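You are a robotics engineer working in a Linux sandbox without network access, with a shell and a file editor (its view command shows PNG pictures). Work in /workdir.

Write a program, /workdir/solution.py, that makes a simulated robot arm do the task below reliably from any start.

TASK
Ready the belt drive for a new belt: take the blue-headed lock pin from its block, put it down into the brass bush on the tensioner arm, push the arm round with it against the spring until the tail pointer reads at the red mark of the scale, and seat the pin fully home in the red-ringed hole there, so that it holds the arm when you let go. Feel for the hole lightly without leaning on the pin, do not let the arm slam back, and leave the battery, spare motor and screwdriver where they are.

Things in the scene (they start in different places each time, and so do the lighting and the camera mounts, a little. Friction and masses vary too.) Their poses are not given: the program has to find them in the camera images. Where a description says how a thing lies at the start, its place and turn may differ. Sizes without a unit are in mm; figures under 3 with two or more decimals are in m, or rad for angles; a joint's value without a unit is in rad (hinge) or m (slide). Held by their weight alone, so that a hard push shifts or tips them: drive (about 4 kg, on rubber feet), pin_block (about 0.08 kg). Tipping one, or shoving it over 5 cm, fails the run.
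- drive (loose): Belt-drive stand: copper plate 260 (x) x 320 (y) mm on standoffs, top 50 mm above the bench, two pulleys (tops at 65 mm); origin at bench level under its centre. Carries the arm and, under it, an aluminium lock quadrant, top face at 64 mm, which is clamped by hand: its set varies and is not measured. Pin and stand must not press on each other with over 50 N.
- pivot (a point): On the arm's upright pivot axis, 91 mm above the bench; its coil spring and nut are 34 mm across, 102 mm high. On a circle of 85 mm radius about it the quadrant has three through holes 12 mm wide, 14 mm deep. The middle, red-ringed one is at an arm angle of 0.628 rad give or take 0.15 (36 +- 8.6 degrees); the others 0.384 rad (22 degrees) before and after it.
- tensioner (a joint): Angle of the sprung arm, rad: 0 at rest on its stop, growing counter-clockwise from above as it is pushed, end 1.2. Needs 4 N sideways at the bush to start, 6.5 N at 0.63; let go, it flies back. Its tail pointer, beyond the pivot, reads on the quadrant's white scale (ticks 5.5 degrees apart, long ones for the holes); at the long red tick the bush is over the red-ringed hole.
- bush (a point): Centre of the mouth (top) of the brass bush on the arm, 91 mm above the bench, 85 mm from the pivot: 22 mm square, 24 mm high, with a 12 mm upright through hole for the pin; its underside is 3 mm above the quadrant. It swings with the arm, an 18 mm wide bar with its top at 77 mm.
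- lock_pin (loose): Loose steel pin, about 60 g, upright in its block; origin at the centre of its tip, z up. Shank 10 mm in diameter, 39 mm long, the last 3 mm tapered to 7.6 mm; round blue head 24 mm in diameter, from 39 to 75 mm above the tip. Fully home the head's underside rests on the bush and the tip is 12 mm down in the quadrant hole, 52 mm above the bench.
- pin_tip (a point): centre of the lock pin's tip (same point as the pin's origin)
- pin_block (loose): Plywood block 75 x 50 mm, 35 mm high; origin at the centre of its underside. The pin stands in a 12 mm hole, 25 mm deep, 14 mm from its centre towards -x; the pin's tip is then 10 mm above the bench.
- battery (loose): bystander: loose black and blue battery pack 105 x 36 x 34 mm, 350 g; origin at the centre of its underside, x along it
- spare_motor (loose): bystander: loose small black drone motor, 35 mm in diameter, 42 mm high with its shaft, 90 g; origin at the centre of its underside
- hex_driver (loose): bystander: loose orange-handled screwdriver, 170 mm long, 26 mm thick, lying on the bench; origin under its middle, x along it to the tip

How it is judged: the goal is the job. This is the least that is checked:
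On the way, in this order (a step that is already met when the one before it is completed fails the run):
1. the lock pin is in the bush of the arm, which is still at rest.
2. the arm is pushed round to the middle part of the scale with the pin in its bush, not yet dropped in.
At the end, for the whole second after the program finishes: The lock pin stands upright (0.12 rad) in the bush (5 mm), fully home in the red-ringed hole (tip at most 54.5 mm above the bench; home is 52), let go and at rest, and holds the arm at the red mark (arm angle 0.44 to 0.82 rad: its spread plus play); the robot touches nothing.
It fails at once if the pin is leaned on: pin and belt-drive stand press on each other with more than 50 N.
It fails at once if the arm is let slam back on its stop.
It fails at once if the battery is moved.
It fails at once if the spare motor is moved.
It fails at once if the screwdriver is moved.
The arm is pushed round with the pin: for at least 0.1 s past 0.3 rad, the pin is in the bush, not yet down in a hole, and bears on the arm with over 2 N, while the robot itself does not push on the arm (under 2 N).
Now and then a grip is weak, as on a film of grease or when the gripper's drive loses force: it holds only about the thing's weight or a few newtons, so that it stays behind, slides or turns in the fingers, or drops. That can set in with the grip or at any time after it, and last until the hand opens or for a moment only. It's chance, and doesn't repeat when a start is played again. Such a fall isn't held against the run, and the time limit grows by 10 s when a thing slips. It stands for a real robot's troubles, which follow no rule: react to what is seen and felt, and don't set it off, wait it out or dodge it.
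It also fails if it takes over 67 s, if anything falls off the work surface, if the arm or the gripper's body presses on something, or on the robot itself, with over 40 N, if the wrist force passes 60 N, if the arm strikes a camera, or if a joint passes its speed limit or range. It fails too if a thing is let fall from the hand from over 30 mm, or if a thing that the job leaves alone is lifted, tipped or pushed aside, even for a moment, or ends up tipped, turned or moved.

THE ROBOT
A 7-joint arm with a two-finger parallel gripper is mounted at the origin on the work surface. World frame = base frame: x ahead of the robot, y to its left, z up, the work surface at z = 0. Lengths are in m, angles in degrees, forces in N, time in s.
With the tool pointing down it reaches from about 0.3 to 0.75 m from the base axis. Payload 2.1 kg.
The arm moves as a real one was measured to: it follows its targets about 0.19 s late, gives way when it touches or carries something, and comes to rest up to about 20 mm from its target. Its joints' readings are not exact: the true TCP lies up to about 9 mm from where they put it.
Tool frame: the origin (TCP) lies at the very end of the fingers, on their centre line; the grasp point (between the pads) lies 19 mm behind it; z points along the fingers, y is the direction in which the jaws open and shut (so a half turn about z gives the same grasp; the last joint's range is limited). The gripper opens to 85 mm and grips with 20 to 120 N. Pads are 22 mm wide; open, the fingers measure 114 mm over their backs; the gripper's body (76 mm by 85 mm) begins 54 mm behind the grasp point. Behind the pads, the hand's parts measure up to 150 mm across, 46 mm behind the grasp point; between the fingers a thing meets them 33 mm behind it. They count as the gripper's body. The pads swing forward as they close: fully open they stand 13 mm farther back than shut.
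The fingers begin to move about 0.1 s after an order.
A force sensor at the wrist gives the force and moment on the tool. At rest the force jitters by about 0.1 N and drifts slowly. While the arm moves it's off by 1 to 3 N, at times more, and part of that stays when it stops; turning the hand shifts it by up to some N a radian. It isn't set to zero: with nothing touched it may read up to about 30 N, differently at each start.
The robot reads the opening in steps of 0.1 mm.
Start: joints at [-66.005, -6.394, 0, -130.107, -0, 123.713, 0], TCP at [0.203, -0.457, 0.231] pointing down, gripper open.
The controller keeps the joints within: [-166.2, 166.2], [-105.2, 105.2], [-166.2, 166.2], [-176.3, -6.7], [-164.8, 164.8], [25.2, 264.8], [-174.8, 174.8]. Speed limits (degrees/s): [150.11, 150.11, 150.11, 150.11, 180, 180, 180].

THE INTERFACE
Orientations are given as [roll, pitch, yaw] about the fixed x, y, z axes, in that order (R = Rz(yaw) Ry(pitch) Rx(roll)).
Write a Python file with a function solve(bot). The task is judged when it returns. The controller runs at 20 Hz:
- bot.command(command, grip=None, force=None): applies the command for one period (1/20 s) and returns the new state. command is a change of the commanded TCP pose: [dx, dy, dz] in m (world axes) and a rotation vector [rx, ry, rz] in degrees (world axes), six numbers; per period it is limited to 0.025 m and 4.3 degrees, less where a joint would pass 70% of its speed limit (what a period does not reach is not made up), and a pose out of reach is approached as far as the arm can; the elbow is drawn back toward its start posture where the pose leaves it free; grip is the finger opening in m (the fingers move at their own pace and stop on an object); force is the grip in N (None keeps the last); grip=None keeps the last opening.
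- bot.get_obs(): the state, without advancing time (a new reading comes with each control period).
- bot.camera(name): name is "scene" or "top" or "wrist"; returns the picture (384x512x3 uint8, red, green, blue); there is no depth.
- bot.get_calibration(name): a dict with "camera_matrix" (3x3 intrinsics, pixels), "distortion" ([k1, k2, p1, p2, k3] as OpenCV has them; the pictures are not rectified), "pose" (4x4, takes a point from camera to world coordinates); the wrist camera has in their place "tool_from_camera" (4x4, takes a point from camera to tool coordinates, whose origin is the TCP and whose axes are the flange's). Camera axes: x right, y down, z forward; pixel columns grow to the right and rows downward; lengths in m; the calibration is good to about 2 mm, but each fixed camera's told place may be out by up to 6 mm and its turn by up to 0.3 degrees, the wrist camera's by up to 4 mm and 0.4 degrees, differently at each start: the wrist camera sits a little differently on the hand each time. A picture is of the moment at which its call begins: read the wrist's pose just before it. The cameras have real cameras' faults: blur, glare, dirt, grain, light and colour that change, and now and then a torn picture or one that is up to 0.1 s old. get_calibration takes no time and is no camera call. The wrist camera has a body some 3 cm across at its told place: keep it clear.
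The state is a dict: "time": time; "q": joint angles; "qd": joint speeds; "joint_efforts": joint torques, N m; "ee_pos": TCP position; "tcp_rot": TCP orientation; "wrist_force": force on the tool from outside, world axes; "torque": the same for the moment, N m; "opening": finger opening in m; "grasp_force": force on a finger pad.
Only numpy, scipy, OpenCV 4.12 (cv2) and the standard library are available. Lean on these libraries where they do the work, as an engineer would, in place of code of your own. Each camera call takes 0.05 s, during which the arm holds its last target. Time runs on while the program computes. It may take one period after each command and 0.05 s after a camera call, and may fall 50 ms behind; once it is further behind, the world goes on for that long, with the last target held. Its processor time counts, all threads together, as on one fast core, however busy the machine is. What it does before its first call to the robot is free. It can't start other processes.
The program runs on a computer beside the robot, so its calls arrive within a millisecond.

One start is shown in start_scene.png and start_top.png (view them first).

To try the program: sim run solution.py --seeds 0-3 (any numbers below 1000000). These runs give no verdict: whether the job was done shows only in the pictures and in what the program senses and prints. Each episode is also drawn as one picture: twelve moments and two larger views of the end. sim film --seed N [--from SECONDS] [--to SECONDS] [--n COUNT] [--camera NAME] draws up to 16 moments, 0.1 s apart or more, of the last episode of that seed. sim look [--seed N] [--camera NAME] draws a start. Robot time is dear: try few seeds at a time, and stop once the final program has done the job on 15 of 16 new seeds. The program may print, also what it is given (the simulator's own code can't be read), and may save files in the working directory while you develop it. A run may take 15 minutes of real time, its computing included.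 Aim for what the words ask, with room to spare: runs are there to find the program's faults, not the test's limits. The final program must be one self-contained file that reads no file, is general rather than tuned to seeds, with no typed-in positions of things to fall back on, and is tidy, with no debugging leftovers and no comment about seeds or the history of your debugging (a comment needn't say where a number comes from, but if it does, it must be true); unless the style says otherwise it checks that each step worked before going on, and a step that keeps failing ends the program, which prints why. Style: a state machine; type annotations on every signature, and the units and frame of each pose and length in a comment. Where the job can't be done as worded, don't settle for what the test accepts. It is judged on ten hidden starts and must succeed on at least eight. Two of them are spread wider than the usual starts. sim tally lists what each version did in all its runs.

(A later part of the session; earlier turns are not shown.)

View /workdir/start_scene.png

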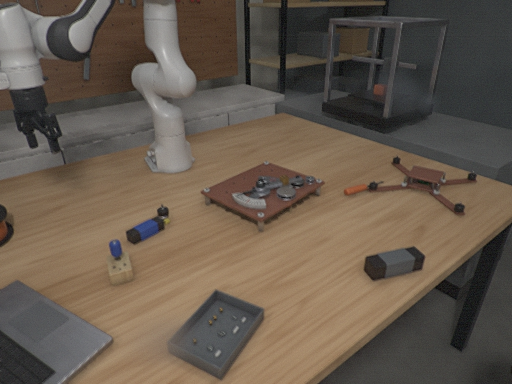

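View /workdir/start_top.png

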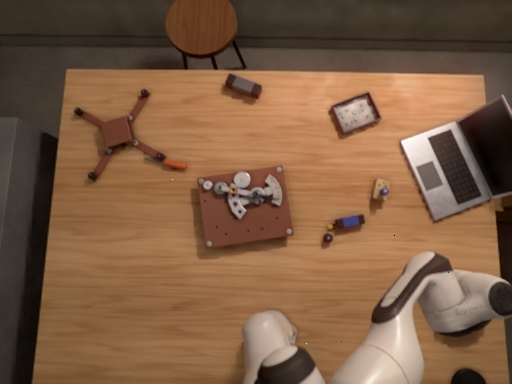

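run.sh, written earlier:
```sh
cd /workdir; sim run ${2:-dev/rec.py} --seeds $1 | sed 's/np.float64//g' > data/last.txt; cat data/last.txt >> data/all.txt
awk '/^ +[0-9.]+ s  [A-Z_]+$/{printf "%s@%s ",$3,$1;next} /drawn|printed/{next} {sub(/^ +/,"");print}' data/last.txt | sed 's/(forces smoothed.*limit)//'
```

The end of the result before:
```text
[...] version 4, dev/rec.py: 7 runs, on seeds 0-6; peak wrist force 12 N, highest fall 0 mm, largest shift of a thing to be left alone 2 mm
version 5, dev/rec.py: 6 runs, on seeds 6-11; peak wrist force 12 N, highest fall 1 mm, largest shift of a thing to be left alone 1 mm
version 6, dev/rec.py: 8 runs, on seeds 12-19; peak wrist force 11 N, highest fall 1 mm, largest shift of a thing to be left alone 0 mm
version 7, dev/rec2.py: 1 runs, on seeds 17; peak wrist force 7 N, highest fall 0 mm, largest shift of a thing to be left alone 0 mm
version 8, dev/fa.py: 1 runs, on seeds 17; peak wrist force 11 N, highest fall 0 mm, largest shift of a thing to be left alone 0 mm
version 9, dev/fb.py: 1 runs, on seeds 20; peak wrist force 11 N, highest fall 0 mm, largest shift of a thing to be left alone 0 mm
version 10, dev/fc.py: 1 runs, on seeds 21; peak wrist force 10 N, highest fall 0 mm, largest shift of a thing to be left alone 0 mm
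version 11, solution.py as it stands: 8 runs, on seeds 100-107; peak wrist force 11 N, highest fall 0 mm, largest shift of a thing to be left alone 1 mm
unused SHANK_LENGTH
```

```bash
cd /workdir; sed -i '/^SHANK_LENGTH/d' solution.py dev/p_head.py; sh dev/run.sh 5108-5115 solution.py; sim tally | tail -2; python3 - <<'E'
import cv2,glob,numpy as np
fs=[glob.glob(f'pics/film_*_{s}.png')[-1] for s in [*range(100,108),*range(5108,5116)]]
im=[cv2.resize(cv2.imread(f)[675:1005,150:470],None,fx=1.15,fy=1.15) for f in fs]
cv2.imwrite('m.png',np.vstack([np.hstack(im[k:k+4]) for k in range(0,16,4)]))
E
```

View /workdir/m.png

```text
seed 5108: ran (35.5 s, 0.05 s of it while the program computed)
peaks : {'wrist_N': 10.33, 'joint_speed': 0.32}
SURVEY@0.0 MEASURE_DRIVE@0.1 SPOT_PIN@8.2 LOCATE_PIN@8.3 GRASP@12.6 LIFT@15.1 CARRY@16.6 INSERT@20.1 SWING@23.1 FEEL@25.6 SEAT@28.1 EASE_OFF@29.4 RELEASE@30.5 LOCATE_PIN@31.6 34.2 s  done: the pin is home and holds the arm at the red mark
seed 5109: ran (36.9 s, 0.05 s of it while the program computed)
peaks : {'wrist_N': 10.56, 'joint_speed': 0.31}
SURVEY@0.0 MEASURE_DRIVE@0.1 SPOT_PIN@9.2 LOCATE_PIN@9.3 GRASP@13.8 LIFT@16.2 CARRY@17.7 INSERT@20.7 SWING@24.1 FEEL@26.9 SEAT@29.3 EASE_OFF@30.7 RELEASE@31.8 LOCATE_PIN@32.9 35.6 s  done: the pin is home and holds the arm at the red mark
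seed 5110: ran (34.8 s, 0.05 s of it while the program computed)
peaks : {'wrist_N': 10.27, 'joint_speed': 0.32}
SURVEY@0.0 MEASURE_DRIVE@0.1 SPOT_PIN@8.2 LOCATE_PIN@8.3 GRASP@12.3 LIFT@14.7 CARRY@16.1 INSERT@18.7 SWING@22.1 FEEL@25.1 SEAT@27.4 EASE_OFF@28.9 RELEASE@29.8 LOCATE_PIN@30.9 33.5 s  done: the pin is home and holds the arm at the red mark
seed 5111: ran (37.1 s, 0.15 s of it while the program computed)
peaks : {'wrist_N': 10.18, 'joint_speed': 0.32}
SURVEY@0.0 MEASURE_DRIVE@0.1 SPOT_PIN@9.2 LOCATE_PIN@9.3 GRASP@13.9 LIFT@16.4 CARRY@17.9 INSERT@21.6 SWING@24.8 FEEL@27.2 SEAT@29.6 EASE_OFF@31.1 RELEASE@32.0 LOCATE_PIN@33.1 35.8 s  done: the pin is home and holds the arm at the red mark
seed 5112: ran (35.47 s, 0.07 s of it while the program computed)
peaks : {'wrist_N': 10.32, 'joint_speed': 0.32}
SURVEY@0.0 MEASURE_DRIVE@0.1 SPOT_PIN@8.5 LOCATE_PIN@8.6 GRASP@12.8 LIFT@15.3 CARRY@16.7 INSERT@19.8 SWING@22.8 FEEL@25.7 SEAT@28.0 EASE_OFF@29.4 RELEASE@30.4 LOCATE_PIN@31.5 34.2 s  done: the pin is home and holds the arm at the red mark
seed 5113: ran (42.51 s, 0.06 s of it while the program computed)
peaks : {'wrist_N': 10.68, 'joint_speed': 0.32}
SURVEY@0.0 MEASURE_DRIVE@0.1 SPOT_PIN@8.3 LOCATE_PIN@8.5 GRASP@12.3 LIFT@14.7 17.0 s    the pin did not come with the fingers
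LOCATE_PIN@17.0 GRASP@19.8 LIFT@22.3 CARRY@23.7 INSERT@26.1 SWING@29.3 FEEL@32.5 SEAT@34.9 EASE_OFF@36.3 RELEASE@37.3 LOCATE_PIN@38.4 41.2 s  done: the pin is home and holds the arm at the red mark
seed 5114: ran (34.63 s, 0.13 s of it while the program computed)
peaks : {'wrist_N': 10.13, 'joint_speed': 0.31}
SURVEY@0.0 MEASURE_DRIVE@0.1 SPOT_PIN@8.3 LOCATE_PIN@8.4 GRASP@12.5 LIFT@15.0 CARRY@16.4 INSERT@19.6 SWING@22.5 FEEL@25.0 SEAT@27.1 EASE_OFF@28.4 RELEASE@29.3 LOCATE_PIN@30.4 33.3 s  done: the pin is home and holds the arm at the red mark
seed 5115: ran (33.42 s, 0.17 s of it while the program computed)
peaks : {'wrist_N': 10.34, 'joint_speed': 0.31}
SURVEY@0.0 MEASURE_DRIVE@0.1 SPOT_PIN@7.6 LOCATE_PIN@7.8 GRASP@11.8 LIFT@14.3 CARRY@15.7 INSERT@18.0 SWING@21.0 FEEL@23.8 SEAT@26.0 EASE_OFF@27.3 RELEASE@28.0 LOCATE_PIN@29.1 32.1 s  done: the pin is home and holds the arm at the red mark
8 run
version 11, solution.py: 8 runs, on seeds 100-107; peak wrist force 11 N, highest fall 0 mm, largest shift of a thing to be left alone 1 mm
version 12, solution.py as it stands: 8 runs, on seeds 5108-5115; peak wrist force 11 N, highest fall 0 mm, largest shift of a thing to be left alone 1 mm
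```

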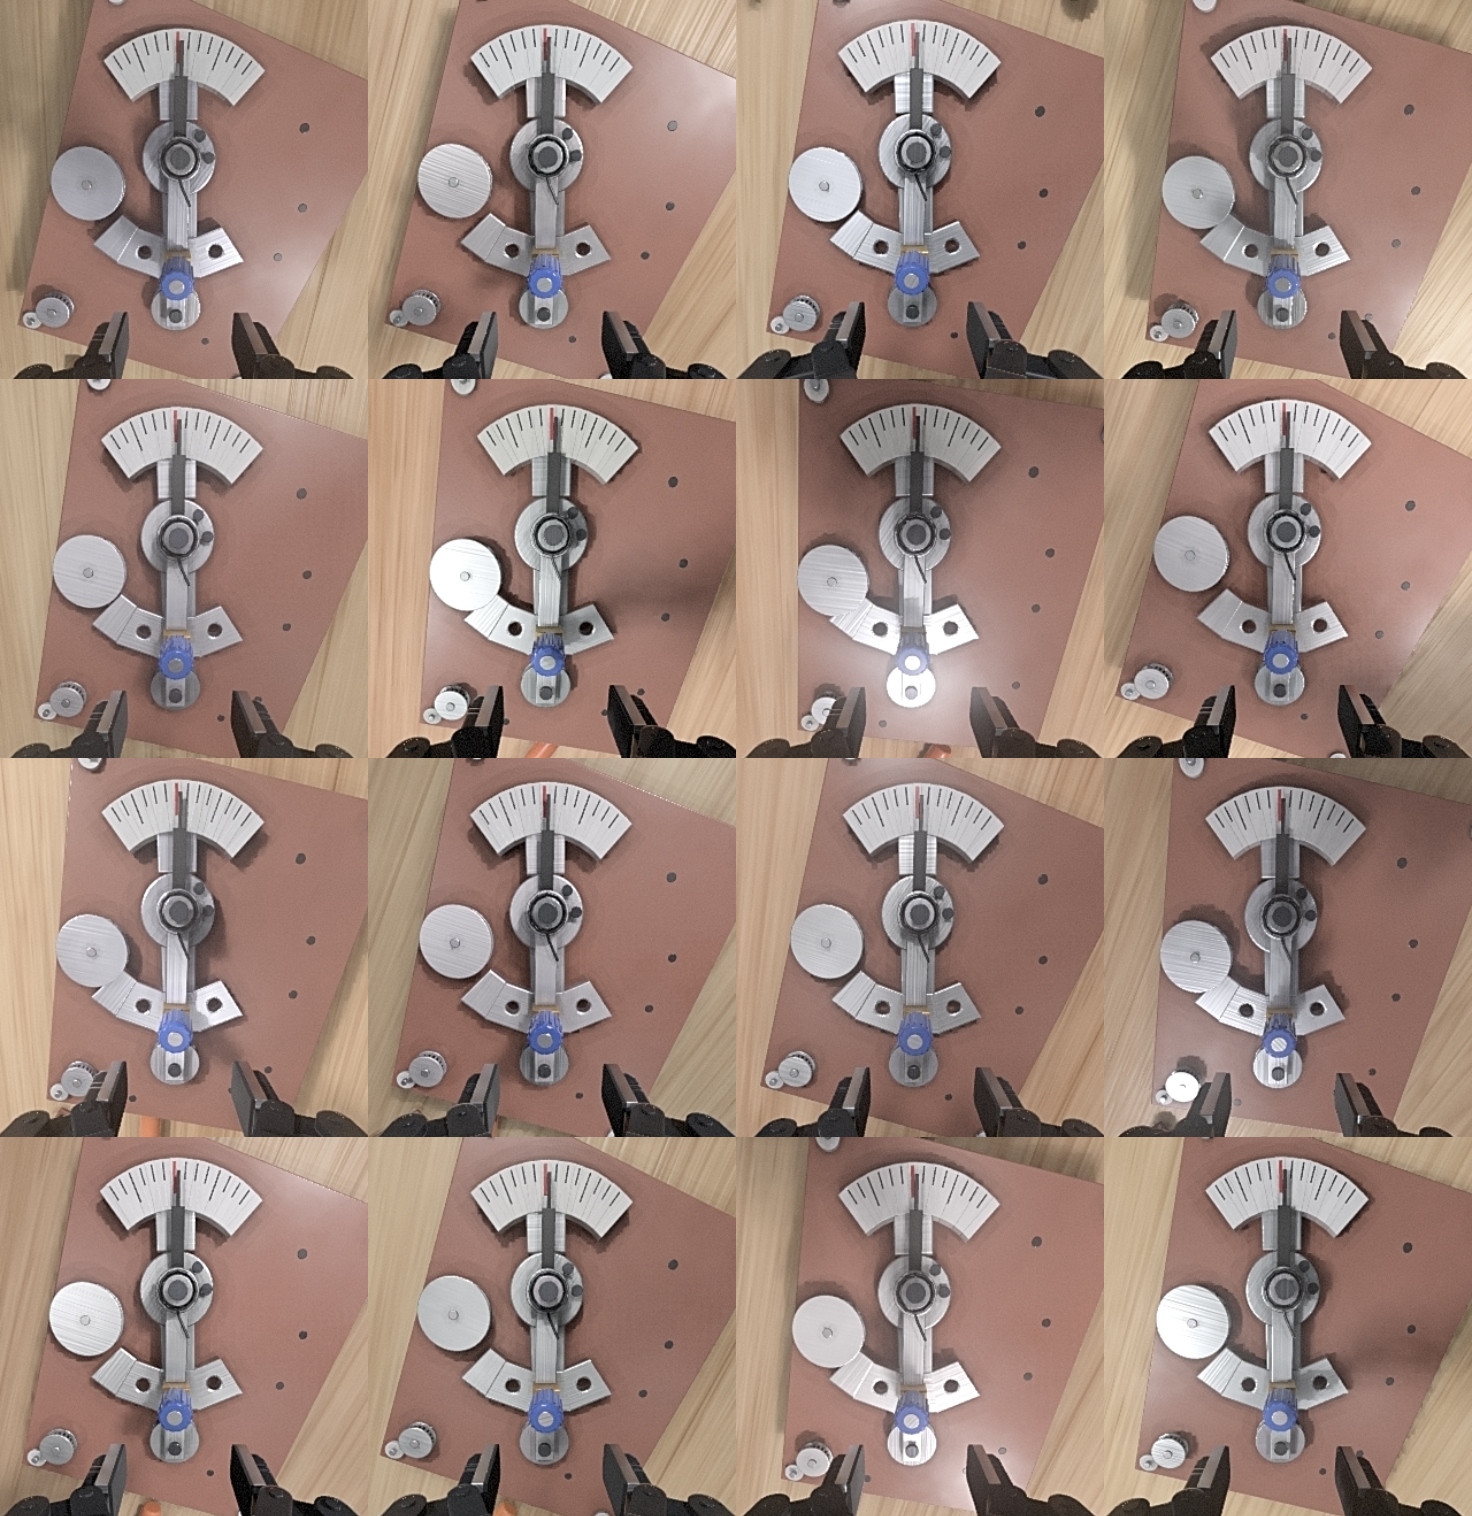

